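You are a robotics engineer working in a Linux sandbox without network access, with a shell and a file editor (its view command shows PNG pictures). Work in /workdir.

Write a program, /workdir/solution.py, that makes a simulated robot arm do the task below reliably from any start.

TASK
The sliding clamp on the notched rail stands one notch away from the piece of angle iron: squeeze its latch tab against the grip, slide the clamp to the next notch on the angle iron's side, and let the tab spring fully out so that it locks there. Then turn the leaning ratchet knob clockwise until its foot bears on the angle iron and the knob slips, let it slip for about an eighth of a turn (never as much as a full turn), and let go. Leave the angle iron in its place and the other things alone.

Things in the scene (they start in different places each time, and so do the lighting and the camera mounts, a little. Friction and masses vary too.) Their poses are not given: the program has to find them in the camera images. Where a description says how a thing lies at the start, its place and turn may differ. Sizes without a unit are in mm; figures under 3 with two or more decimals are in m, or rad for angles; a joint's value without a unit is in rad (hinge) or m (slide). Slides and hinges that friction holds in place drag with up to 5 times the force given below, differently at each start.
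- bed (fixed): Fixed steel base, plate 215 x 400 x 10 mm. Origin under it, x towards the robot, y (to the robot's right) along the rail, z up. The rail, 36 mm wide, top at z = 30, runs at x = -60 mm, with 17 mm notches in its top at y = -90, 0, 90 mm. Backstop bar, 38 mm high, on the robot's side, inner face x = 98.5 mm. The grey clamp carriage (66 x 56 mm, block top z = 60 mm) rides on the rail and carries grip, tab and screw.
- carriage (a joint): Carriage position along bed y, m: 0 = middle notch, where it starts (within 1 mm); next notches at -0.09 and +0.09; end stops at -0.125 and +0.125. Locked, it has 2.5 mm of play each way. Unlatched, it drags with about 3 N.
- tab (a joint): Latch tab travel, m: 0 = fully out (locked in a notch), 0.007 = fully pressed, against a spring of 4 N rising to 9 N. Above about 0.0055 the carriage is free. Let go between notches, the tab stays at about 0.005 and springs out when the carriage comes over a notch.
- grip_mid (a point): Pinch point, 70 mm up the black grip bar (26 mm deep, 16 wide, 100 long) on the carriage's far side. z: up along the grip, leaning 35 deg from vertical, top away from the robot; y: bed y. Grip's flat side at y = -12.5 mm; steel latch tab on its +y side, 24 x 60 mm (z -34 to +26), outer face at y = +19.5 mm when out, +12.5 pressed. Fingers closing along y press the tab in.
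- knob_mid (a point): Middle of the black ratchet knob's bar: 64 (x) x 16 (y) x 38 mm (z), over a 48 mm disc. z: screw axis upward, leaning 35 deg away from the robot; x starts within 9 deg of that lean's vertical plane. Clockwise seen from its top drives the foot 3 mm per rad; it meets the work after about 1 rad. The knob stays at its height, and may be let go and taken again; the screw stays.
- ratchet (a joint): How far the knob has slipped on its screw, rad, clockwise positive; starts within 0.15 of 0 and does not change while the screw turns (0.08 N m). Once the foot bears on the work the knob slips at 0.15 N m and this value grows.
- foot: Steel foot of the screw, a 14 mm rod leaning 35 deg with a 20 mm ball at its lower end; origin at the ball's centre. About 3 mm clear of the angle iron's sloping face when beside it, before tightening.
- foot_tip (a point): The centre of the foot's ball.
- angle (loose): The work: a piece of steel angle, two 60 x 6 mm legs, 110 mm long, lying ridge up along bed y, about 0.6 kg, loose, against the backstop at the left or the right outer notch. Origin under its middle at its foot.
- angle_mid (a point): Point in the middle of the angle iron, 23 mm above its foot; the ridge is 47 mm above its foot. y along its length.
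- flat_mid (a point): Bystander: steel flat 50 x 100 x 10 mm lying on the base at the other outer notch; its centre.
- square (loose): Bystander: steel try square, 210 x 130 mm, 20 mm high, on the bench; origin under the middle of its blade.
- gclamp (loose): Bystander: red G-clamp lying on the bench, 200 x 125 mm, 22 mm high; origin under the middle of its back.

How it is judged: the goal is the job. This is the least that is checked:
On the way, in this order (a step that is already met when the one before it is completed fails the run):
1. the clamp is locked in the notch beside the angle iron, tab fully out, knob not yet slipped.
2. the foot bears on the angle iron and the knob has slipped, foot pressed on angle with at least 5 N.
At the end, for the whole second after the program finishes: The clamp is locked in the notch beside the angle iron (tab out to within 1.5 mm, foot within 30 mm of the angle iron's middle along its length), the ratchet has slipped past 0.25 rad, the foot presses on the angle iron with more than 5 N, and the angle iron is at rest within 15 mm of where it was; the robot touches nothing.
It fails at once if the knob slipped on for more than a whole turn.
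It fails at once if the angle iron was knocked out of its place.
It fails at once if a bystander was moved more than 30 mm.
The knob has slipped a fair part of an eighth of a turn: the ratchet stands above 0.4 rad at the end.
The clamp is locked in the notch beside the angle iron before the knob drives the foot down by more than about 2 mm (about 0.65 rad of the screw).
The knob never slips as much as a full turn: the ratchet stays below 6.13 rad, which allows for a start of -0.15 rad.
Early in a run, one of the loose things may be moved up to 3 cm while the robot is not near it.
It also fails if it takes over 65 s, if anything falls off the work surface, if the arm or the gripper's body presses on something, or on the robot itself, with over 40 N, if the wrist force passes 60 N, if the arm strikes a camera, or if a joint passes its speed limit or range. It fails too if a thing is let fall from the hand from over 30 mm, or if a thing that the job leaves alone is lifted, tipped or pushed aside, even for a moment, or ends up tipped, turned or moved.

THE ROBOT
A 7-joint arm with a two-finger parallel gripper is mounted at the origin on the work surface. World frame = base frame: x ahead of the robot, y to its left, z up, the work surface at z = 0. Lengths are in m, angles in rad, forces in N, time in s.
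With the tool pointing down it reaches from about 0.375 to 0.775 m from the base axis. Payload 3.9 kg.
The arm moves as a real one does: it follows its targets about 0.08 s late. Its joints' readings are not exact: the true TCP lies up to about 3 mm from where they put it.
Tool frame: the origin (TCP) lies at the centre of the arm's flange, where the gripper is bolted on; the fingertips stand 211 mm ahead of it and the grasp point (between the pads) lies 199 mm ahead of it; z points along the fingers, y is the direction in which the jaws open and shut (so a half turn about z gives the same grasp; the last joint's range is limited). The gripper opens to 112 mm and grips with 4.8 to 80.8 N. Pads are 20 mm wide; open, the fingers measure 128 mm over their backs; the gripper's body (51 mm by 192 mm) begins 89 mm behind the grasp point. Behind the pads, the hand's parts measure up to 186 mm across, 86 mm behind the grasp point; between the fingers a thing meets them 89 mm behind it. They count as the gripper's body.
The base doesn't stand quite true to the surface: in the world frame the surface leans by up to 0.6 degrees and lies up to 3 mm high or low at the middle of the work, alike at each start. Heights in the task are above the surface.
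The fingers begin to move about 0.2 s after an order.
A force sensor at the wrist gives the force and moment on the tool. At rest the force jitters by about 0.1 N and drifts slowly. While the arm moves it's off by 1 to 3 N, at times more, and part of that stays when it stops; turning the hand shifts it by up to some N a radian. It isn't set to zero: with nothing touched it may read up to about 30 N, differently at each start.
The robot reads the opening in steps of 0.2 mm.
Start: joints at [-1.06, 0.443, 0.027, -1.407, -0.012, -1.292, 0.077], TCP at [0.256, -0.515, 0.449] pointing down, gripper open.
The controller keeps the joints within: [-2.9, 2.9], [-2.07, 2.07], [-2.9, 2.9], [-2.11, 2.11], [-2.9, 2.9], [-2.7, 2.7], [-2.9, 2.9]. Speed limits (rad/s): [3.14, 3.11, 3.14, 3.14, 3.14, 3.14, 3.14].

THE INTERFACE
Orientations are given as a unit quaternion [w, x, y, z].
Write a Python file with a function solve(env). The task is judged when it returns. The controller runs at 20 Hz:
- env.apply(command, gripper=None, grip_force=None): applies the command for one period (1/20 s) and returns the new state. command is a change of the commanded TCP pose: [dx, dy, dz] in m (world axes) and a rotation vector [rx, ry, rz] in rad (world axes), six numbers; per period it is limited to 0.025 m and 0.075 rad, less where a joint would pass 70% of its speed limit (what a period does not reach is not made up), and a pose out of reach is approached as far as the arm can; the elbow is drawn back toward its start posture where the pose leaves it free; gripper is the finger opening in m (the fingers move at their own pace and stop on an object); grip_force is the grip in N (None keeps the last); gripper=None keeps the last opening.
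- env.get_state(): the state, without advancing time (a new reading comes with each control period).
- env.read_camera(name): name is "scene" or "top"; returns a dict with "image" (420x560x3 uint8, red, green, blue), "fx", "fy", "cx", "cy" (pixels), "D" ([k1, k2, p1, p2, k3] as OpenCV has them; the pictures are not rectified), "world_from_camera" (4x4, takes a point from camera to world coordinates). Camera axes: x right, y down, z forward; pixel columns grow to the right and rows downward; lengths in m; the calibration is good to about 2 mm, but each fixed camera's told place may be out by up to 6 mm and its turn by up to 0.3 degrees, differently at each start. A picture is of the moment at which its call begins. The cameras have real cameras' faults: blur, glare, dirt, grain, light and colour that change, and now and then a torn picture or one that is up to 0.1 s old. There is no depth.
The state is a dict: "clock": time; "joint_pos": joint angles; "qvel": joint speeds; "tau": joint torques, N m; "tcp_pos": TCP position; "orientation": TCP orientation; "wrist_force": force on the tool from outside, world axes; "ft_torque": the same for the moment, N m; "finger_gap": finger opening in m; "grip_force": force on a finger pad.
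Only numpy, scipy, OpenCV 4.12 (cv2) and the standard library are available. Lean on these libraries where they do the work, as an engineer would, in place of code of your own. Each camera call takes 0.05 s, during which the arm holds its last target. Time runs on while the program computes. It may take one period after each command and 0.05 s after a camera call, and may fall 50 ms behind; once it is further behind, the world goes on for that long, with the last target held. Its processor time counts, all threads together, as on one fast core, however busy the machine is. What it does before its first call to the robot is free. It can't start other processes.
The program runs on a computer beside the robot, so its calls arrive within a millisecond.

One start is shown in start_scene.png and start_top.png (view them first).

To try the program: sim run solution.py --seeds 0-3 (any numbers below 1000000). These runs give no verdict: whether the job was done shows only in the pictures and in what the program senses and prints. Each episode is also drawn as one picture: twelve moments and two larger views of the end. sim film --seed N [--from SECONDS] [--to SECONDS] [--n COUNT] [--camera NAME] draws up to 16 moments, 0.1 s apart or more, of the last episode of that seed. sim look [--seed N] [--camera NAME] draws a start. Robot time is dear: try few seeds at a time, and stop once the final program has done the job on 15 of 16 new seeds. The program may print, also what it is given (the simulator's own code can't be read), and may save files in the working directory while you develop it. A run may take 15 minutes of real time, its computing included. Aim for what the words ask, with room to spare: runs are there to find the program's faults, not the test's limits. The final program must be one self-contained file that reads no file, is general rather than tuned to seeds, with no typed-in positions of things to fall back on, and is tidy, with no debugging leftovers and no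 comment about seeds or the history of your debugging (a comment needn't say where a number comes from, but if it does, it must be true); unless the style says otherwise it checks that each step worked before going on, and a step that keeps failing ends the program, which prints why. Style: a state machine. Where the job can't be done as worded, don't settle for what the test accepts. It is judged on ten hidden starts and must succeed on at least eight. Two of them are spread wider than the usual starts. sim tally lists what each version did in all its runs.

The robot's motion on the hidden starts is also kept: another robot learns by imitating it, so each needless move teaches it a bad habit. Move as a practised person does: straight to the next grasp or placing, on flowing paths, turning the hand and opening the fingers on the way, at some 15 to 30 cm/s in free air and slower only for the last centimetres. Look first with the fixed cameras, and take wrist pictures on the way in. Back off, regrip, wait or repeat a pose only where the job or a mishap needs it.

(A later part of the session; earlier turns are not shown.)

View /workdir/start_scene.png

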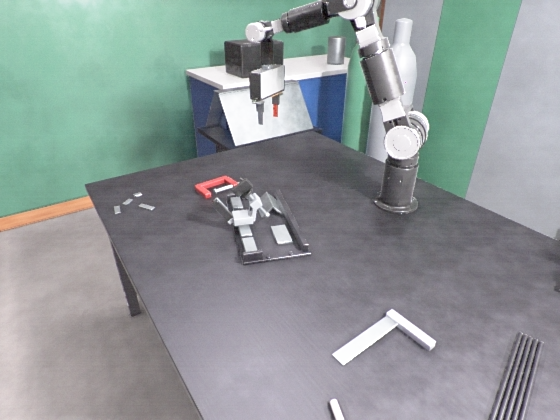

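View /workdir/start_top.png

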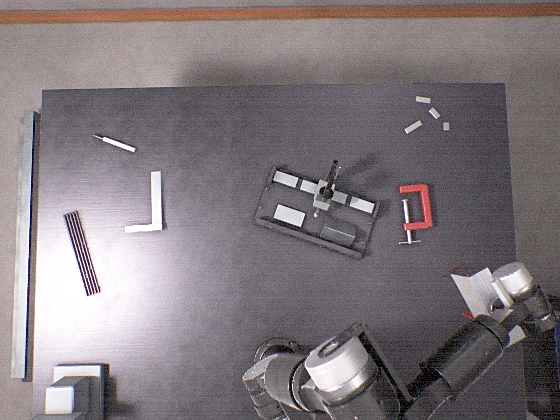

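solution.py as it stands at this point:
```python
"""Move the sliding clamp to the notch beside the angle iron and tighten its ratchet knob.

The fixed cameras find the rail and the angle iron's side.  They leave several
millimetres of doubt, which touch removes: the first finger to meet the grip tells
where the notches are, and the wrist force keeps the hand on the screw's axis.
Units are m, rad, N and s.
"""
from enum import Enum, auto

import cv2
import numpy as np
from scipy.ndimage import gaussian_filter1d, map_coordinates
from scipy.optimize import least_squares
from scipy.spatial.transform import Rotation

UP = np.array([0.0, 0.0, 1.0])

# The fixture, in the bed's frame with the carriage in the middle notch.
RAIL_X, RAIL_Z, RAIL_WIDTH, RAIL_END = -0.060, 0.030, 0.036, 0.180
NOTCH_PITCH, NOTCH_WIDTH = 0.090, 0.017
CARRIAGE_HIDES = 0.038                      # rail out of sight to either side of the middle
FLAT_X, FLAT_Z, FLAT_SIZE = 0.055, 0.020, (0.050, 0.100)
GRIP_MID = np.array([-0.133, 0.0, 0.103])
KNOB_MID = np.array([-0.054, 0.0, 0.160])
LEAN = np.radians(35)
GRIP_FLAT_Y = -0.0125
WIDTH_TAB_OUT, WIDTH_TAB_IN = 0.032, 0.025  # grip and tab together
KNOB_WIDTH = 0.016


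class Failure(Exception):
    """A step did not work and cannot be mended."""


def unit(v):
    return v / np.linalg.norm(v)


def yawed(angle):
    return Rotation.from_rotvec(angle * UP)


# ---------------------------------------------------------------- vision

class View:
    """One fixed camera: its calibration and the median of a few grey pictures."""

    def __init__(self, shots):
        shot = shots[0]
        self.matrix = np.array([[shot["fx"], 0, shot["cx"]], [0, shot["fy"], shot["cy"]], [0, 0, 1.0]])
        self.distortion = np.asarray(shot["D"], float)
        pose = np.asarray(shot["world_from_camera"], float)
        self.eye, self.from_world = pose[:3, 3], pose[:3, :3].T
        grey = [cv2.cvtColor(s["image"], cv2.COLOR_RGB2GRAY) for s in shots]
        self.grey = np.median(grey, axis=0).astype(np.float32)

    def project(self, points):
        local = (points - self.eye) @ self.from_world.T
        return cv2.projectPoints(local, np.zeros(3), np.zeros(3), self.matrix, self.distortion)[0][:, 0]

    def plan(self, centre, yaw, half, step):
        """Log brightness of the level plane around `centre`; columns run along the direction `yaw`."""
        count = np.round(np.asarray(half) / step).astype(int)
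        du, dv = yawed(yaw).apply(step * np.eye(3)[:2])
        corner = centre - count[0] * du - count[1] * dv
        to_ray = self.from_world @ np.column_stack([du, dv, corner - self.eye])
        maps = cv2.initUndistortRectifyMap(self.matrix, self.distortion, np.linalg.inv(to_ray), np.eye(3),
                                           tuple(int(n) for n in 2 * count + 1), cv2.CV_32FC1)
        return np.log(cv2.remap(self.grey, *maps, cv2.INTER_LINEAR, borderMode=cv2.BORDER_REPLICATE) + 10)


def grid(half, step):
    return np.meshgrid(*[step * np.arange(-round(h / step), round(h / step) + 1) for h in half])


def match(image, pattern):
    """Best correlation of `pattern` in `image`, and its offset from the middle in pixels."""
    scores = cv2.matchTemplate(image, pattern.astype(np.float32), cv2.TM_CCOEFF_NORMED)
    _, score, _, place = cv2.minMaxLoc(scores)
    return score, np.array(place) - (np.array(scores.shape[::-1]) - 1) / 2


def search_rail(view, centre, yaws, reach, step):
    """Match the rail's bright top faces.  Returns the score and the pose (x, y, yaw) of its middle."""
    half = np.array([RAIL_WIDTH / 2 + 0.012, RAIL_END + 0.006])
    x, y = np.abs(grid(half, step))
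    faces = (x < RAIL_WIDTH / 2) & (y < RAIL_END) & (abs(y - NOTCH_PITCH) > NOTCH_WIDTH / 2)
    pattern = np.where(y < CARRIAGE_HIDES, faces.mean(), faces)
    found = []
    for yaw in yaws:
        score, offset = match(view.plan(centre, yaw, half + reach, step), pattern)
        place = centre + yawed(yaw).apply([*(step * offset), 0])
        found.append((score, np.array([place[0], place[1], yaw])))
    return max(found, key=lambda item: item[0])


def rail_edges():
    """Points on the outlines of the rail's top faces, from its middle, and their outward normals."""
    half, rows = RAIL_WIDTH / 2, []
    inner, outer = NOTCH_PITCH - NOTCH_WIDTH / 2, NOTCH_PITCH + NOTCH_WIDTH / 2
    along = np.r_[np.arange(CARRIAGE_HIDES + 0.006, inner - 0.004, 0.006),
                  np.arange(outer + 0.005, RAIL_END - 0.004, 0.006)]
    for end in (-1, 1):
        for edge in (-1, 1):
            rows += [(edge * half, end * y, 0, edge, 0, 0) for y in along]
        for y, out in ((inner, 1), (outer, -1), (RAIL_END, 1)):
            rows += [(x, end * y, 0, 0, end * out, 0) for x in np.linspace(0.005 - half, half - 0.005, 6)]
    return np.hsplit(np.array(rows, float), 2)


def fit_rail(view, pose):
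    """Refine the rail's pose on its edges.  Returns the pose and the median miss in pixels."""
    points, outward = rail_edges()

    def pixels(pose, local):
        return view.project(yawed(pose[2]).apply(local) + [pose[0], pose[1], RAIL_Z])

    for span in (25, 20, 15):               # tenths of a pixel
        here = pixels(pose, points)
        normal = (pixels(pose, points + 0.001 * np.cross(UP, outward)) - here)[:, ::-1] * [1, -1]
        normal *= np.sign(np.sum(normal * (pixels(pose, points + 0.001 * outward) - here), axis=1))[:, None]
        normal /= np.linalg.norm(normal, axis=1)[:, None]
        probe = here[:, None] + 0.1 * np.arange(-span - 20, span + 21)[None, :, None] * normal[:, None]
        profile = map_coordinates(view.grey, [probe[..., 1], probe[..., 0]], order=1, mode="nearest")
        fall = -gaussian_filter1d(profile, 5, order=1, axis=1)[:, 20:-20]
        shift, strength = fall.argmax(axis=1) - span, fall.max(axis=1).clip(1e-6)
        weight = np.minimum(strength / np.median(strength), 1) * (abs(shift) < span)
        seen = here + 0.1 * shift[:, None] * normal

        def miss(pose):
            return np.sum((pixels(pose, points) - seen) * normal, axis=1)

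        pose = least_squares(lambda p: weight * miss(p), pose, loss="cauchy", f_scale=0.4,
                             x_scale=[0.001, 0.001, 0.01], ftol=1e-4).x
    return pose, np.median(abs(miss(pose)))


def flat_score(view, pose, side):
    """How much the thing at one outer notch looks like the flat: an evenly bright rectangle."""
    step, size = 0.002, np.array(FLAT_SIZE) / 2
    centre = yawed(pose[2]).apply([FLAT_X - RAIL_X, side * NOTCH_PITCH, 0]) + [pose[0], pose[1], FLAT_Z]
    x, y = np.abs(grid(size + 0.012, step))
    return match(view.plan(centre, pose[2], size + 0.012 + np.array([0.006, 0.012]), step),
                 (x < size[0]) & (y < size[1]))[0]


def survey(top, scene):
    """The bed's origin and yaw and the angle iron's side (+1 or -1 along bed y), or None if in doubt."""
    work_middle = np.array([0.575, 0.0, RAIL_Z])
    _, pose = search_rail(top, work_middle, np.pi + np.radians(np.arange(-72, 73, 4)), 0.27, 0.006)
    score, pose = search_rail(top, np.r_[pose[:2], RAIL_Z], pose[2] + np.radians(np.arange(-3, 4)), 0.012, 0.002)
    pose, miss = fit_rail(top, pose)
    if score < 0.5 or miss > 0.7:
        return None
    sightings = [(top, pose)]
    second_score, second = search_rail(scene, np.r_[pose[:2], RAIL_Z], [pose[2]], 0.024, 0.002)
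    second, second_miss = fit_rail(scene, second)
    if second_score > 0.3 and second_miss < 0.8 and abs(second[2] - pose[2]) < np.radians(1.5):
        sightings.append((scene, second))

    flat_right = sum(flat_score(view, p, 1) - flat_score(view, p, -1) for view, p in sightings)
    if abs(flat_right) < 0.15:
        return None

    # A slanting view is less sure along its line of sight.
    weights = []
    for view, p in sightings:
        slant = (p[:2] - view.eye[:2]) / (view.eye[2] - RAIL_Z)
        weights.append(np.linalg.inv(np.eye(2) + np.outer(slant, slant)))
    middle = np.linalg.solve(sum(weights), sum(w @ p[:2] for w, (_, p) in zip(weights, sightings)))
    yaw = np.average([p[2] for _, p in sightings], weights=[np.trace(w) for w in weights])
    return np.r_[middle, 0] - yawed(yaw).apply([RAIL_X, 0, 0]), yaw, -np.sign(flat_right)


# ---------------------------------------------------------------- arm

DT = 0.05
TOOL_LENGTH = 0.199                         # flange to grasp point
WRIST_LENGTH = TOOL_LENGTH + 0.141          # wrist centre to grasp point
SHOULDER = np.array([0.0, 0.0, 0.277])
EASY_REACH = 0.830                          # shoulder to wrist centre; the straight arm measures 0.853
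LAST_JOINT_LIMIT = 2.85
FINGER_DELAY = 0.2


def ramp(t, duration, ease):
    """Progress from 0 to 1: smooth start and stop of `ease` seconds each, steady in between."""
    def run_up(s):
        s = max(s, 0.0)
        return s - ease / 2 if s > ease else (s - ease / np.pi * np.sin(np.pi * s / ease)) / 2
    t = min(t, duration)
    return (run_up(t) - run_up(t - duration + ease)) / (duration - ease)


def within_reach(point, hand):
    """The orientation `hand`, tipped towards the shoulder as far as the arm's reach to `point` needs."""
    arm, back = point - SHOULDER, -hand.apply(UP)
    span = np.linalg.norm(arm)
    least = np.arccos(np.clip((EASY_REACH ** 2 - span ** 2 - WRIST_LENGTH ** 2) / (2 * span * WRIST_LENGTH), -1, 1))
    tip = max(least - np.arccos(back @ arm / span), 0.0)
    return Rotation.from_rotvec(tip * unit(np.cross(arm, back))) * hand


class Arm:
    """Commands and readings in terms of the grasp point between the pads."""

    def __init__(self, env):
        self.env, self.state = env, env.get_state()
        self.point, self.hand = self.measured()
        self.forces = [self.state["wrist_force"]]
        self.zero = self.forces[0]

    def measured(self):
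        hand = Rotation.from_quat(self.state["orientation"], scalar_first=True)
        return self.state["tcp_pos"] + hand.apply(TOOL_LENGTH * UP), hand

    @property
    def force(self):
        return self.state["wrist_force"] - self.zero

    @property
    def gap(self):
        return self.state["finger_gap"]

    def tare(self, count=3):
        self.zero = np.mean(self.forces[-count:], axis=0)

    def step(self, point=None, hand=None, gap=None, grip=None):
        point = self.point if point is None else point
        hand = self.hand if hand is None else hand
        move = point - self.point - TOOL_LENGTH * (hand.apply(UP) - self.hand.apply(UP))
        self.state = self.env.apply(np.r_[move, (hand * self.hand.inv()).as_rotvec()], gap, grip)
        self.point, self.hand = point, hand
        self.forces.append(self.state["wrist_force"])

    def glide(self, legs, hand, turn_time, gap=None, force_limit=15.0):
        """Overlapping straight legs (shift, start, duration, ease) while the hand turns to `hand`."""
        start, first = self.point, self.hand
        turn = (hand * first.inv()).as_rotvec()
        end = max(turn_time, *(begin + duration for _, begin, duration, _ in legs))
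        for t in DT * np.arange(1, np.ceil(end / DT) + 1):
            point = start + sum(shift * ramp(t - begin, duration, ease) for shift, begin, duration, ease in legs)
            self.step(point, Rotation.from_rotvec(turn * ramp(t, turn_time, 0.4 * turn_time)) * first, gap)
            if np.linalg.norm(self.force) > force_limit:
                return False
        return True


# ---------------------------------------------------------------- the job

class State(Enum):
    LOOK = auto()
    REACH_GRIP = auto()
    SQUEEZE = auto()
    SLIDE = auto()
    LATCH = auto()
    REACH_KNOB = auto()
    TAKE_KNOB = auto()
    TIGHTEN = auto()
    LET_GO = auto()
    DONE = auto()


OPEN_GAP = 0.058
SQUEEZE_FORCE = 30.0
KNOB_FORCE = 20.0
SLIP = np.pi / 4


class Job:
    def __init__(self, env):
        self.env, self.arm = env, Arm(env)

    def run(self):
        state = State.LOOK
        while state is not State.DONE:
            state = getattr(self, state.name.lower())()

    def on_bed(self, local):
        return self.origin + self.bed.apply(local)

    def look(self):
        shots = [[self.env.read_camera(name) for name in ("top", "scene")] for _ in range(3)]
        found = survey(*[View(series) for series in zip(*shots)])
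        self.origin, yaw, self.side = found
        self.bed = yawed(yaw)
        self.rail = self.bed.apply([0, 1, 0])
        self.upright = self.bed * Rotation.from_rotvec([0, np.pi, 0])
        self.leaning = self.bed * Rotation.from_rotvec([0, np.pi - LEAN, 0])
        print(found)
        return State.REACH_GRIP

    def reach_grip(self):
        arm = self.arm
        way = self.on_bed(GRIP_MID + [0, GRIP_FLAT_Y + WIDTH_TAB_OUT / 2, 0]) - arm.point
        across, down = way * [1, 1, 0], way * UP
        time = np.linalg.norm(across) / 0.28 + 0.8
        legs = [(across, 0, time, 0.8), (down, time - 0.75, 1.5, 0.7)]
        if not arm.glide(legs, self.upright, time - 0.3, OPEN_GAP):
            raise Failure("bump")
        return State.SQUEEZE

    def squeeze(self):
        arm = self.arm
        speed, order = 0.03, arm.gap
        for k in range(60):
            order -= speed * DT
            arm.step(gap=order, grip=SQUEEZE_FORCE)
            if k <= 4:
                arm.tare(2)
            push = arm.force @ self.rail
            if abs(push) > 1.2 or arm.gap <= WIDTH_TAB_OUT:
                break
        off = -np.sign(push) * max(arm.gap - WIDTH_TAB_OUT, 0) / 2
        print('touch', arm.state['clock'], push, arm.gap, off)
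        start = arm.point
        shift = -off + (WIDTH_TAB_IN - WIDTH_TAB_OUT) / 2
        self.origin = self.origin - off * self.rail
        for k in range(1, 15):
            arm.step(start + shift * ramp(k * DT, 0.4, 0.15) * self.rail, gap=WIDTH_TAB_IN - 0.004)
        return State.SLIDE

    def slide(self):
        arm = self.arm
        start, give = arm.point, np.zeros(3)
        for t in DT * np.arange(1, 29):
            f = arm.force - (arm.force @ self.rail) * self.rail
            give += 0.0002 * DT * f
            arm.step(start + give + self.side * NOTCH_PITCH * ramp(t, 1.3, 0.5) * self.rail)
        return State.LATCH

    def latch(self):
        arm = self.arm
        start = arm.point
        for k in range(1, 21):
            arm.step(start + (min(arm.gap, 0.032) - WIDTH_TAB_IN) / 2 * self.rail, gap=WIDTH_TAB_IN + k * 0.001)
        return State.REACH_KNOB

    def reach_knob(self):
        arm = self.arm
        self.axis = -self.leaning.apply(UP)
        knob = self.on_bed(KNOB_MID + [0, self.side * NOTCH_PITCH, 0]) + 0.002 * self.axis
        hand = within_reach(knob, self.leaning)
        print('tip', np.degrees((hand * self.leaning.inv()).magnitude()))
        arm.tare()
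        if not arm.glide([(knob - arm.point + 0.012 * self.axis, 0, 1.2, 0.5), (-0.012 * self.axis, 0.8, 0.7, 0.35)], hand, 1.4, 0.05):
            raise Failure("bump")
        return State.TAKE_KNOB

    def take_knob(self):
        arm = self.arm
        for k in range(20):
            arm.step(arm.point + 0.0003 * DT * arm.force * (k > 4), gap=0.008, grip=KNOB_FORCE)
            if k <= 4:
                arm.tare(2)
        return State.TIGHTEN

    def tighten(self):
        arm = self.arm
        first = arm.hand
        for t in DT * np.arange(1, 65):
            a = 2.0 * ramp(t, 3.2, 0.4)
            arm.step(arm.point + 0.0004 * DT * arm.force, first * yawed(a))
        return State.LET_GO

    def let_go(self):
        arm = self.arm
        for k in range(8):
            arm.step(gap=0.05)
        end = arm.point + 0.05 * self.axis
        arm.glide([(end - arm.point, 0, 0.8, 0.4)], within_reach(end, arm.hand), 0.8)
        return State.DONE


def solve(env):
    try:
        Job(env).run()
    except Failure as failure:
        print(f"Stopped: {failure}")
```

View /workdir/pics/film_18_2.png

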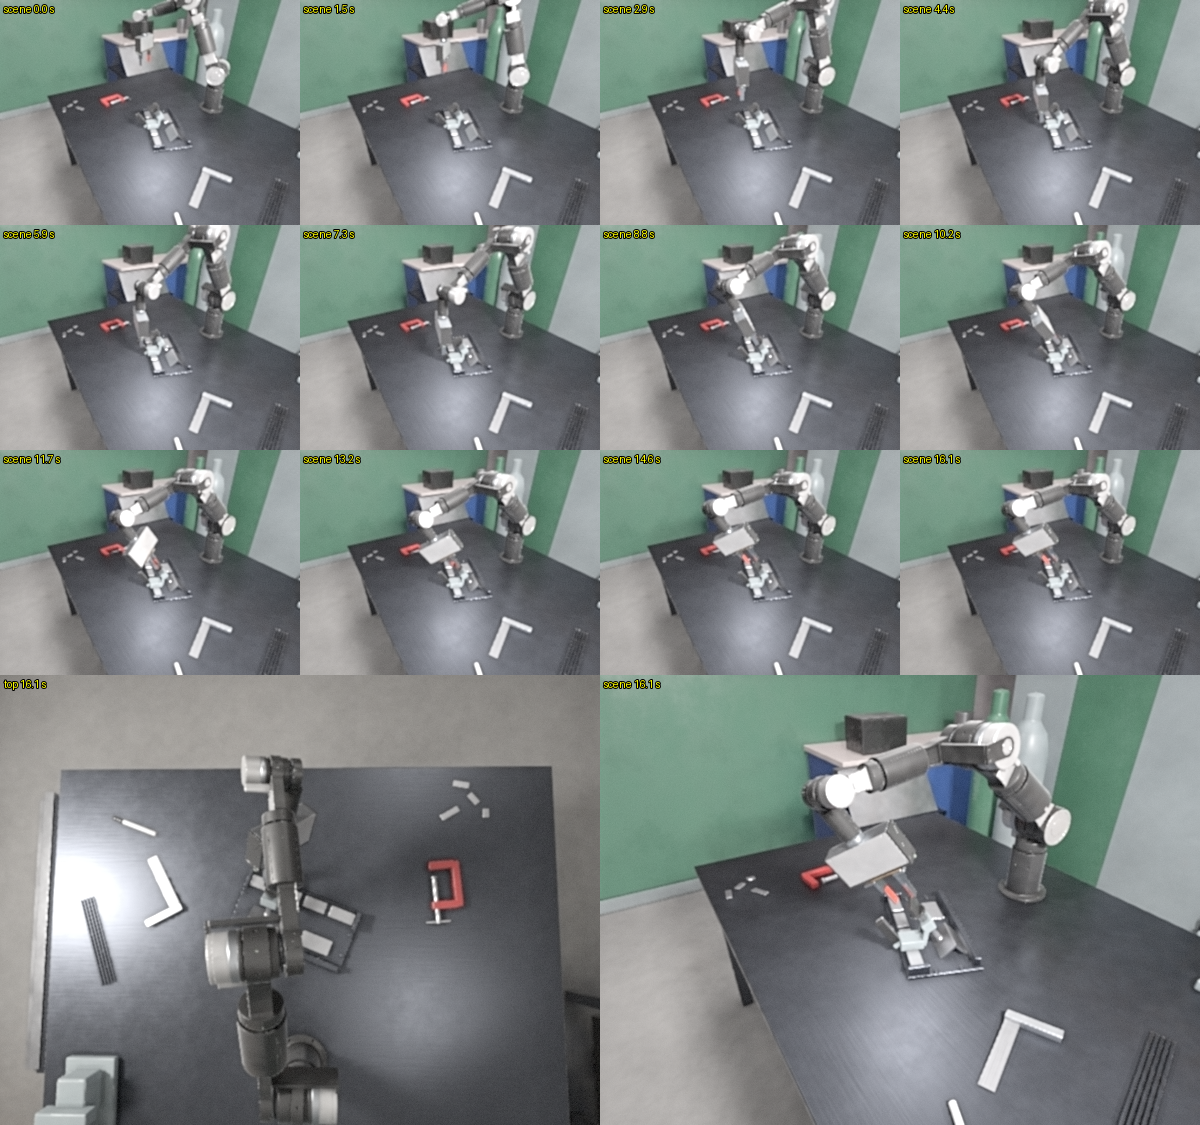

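```bash
cd /workdir; python3 - <<'E'
s=open('p2.py').read()
s=s.replace("EASY_REACH = 0.830 ","EASY_REACH = 0.836 ")
s=s.replace("""    tip = max(least - np.arccos(back @ arm / span), 0.0)
""","""    short, blend = least - np.arccos(back @ arm / span), 0.03
    tip = short if short > blend else max(short + blend, 0.0) ** 2 / (4 * blend)
""")
s=s.replace("""        self.forces = [""","""        self.tipped = self.hand
        self.forces = [""")
s=s.replace("""        move = point - self.point - TOOL_LENGTH * (hand.apply(UP) - self.hand.apply(UP))
        self.state = self.env.apply(np.r_[move, (hand * self.hand.inv()).as_rotvec()], gap, grip)
        self.point, self.hand = point, hand
""","""        tipped = within_reach(point, hand)
        move = point - self.point - TOOL_LENGTH * (tipped.apply(UP) - self.tipped.apply(UP))
        self.state = self.env.apply(np.r_[move, (tipped * self.tipped.inv()).as_rotvec()], gap, grip)
        self.point, self.hand, self.tipped = point, hand, tipped
""")
s=s.replace("def glide(self, legs, hand, turn_time, gap=None","def glide(self, legs, hand, turn_start, turn_time, gap=None").replace("max(turn_time, *","max(turn_start + turn_time, *").replace("ramp(t, turn_time, 0.4 * turn_time)","ramp(t - turn_start, turn_time, 0.3 * turn_time)")
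s=s.replace("self.upright, time - 0.3,","self.upright, 0, time - 0.3,")
a=s.index("    def squeeze(self)"); b=s.index("def solve(env)")
s=s[:a]+'''    def feel(self, width, final_width, grip):
        arm = self.arm
        jaw = arm.tipped.apply([0, 1, 0])
        order = arm.gap
        for k in range(60):
            order -= 0.032 * DT
            before, place = arm.gap, arm.measured()[0]
            arm.step(gap=order, grip=grip)
            if k <= 4:
                arm.tare(3)
            push = arm.force @ jaw
            if arm.state["grip_force"] > 0.3:
                break
        gap = (before + arm.gap) / 2
        middle = place + np.sign(push) * max(gap - width, 0) / 2 * jaw
        print('touch', arm.state['clock'], push, gap, (middle - place) @ jaw)
        start = arm.point
        shift = (middle - start) @ jaw + (final_width - width) / 2
        time = max(0.3, (gap - final_width) / 0.045)
        for t in DT * np.arange(1, time / DT + 6):
            order = max(order - 0.045 * DT, final_width - 0.006)
            arm.step(start + shift * ramp(t + DT, time, 0.1) * jaw, gap=order)
            if arm.state["grip_force"] > 0.8 * grip and t > time - DT:
                break
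        return middle

    def squeeze(self):
        middle = self.feel(WIDTH_TAB_OUT, WIDTH_TAB_IN, SQUEEZE_FORCE)
        self.origin = self.origin + ((middle - self.origin) @ self.rail - GRIP_FLAT_Y - WIDTH_TAB_OUT / 2) * self.rail
        return State.SLIDE

    def along(self, point):
        return (point - self.origin) @ self.rail

    def slide(self):
        arm = self.arm
        start, first = arm.point, self.along(arm.measured()[0])
        goal = self.side * NOTCH_PITCH
        give, lead = np.zeros(3), 0.0
        for t in DT * np.arange(1, 50):
            arm.step(start + give + ((goal - first) * ramp(t, 1.2, 0.45) + lead) * self.rail)
            behind = first + (goal - first) * ramp(t - 0.06, 1.2, 0.45) - self.along(arm.measured()[0])
            lead += 4 * DT * behind
            give += 0.0005 * DT * (arm.force - (arm.force @ self.rail) * self.rail)
            if t > 1.15 and abs(behind) < 0.0006:
                break
        return State.LATCH

    def latch(self):
        arm = self.arm
        start = arm.point
        slack = self.along(arm.measured()[0]) - self.along(start)
        give = 0
        for t in DT * np.arange(1, 25):
            shift = 0.6 * slack * ramp(t, 0.2, 0.05) + 0.003 * ramp(t - 0.1, 0.2, 0.05)
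            arm.step(start + (shift + give) * self.rail, gap=WIDTH_TAB_IN + 0.0055 * min(t / 0.15, 1))
            push = arm.force @ self.rail
            give += 0.0008 * DT * push
            if arm.gap > 0.030 and arm.state["grip_force"] - abs(push) / 2 > 2:
                break
        else:
            raise Failure("latch")
        return State.REACH_KNOB

    def reach_knob(self):
        arm = self.arm
        self.axis = -self.leaning.apply(UP)
        knob = self.on_bed(KNOB_MID + [0, self.side * NOTCH_PITCH, 0]) + 0.002 * self.axis
        hand = self.leaning * yawed(-np.pi / 2)
        print('tip', np.degrees((within_reach(knob, hand) * hand.inv()).magnitude()))
        for _ in range(4):
            arm.step(gap=0.094)
        rise = 0.048 * self.axis
        legs = [(rise, 0, 0.7, 0.35), (knob - arm.point, 0.3, 1.4, 0.6), (-rise, 1.45, 0.85, 0.4)]
        if not arm.glide(legs, hand, 0.15, 1.8):
            raise Failure("bump")
        return State.TAKE_KNOB

    def take_knob(self):
        self.feel(0.065, 0.065, KNOB_FORCE)
        return State.TIGHTEN

    def tighten(self):
        arm = self.arm
        first = arm.hand
        for t in DT * np.arange(1, 89):
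            a = 3.2 * ramp(t, 4.4, 0.4)
            arm.step(arm.point + 0.0008 * DT * arm.force, first * yawed(a))
        return State.LET_GO

    def let_go(self):
        arm = self.arm
        for k in range(7):
            arm.step(gap=0.094)
        arm.glide([(0.05 * self.axis, 0, 0.8, 0.4)], arm.hand, 0, 0.8)
        return State.DONE


'''+s[b:]
open('p2.py','w').write(s)
E
cat > clear.py <<'E'
# clearance of the hand along the grip-to-knob path, with generous boxes
import numpy as np, itertools
from scipy.spatial.transform import Rotation as Rot
import importlib,solution as S
def pts(lo,hi,n=(5,4,14)): return np.array(list(itertools.product(*[np.linspace(a,b,k) for a,b,k in zip(lo,hi,n)])))
def dist(P,c,R,lo,hi):
    q=R.inv().apply(P-c); return np.linalg.norm(np.maximum(np.maximum(lo-q,q-hi),0),axis=1).min()
for bx in (.45,.57,.61):
    bed=S.yawed(np.pi); o=np.array([bx,0,0]); lean=bed*Rot.from_rotvec([0,-S.LEAN,0]); ax=lean.apply(S.UP)
    G=o+bed.apply(S.GRIP_MID);K=o+bed.apply(S.KNOB_MID); up=bed*Rot.from_rotvec([0,np.pi,0]); hand=bed*Rot.from_rotvec([0,np.pi-S.LEAN,0])*S.yawed(-np.pi/2)
    p0=G+bed.apply([0,.003,0]); rise=.048*ax; legs=[(rise, 0, 0.7, 0.35), (K+.002*ax-p0, 0.3, 1.4, 0.6), (-rise, 1.45, 0.85, 0.4)]; turn=(hand*up.inv()).as_rotvec(); out=[];pr=up;w=0
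    for t in np.arange(0,2.35,.05):
        p=p0+sum(s*S.ramp(t-b,d,e) for s,b,d,e in legs); R=S.within_reach(p,Rot.from_rotvec(turn*S.ramp(t-.15,1.8,.54))*up); g=min(.031+.12*(t+.05),.094)/2
        w=max(w,(R*pr.inv()).magnitude());pr=R
        f=pts((-.012,g,-.089),(.012,g+.012,.012)); P=p+R.apply(np.r_[f,f*[1,-1,1],pts((-.026,-.096,-.12),(.026,.096,-.086),(6,20,2))])
        out.append((dist(P,G,lean,np.array([-.013,-.0125,-.07]),np.array([.013,.0195,.03])),dist(P,K,lean,np.array([-.033,-.013,-.03]),np.array([.033,.013,.019]))))
    print(bx,'max step',round(w,3)); print((np.array(out).T*1000).round().astype(int))
E
cat p1.py p2.py > solution.py; python3 clear.py
```

```text
0.45 max step 0.066
[[ 2  5  8 11 14 17 20 23 25 28 30 30 30 29 28 27 25 24 22 21 20 19 18 19
  19 19 20 22 23 25 25 26 26 25 25 25 25 25 25 25 25 25 25 25 25 25 25]
 [29 30 31 33 36 40 44 48 52 54 55 53 49 45 39 33 28 23 20 18 16 15 13 12
  11 11 11 13 15 17 19 20 20 19 18 16 14 14 14 14 14 14 14 14 14 14 14]]
0.57 max step 0.066
[[ 2  5  8 11 14 17 20 23 25 28 30 30 30 29 28 27 25 24 22 21 20 19 18 19
  19 20 21 23 25 27 28 29 28 27 26 25 24 25 25 25 25 25 25 25 25 25 25]
 [29 30 31 33 36 40 44 48 52 54 55 53 49 45 39 33 28 23 20 18 16 15 13 12
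  11 11 11 12 13 14 15 16 15 15 13 12 12 13 13 13 14 14 14 14 14 14 14]]
0.61 max step 0.066
[[ 2  5  8 11 14 17 20 23 25 28 30 30 30 29 28 27 26 24 24 23 22 21 22 23
  25 27 28 30 32 33 35 35 34 33 31 28 26 24 24 24 24 24 24 24 24 24 24]
 [29 30 31 33 36 40 44 48 52 54 55 53 49 45 39 33 28 23 20 18 16 14 11  9
   7  6  5  5  6  7  9  9  9  9  9  9  9 10 10 11 11 11 11 11 12 12 12]]
```

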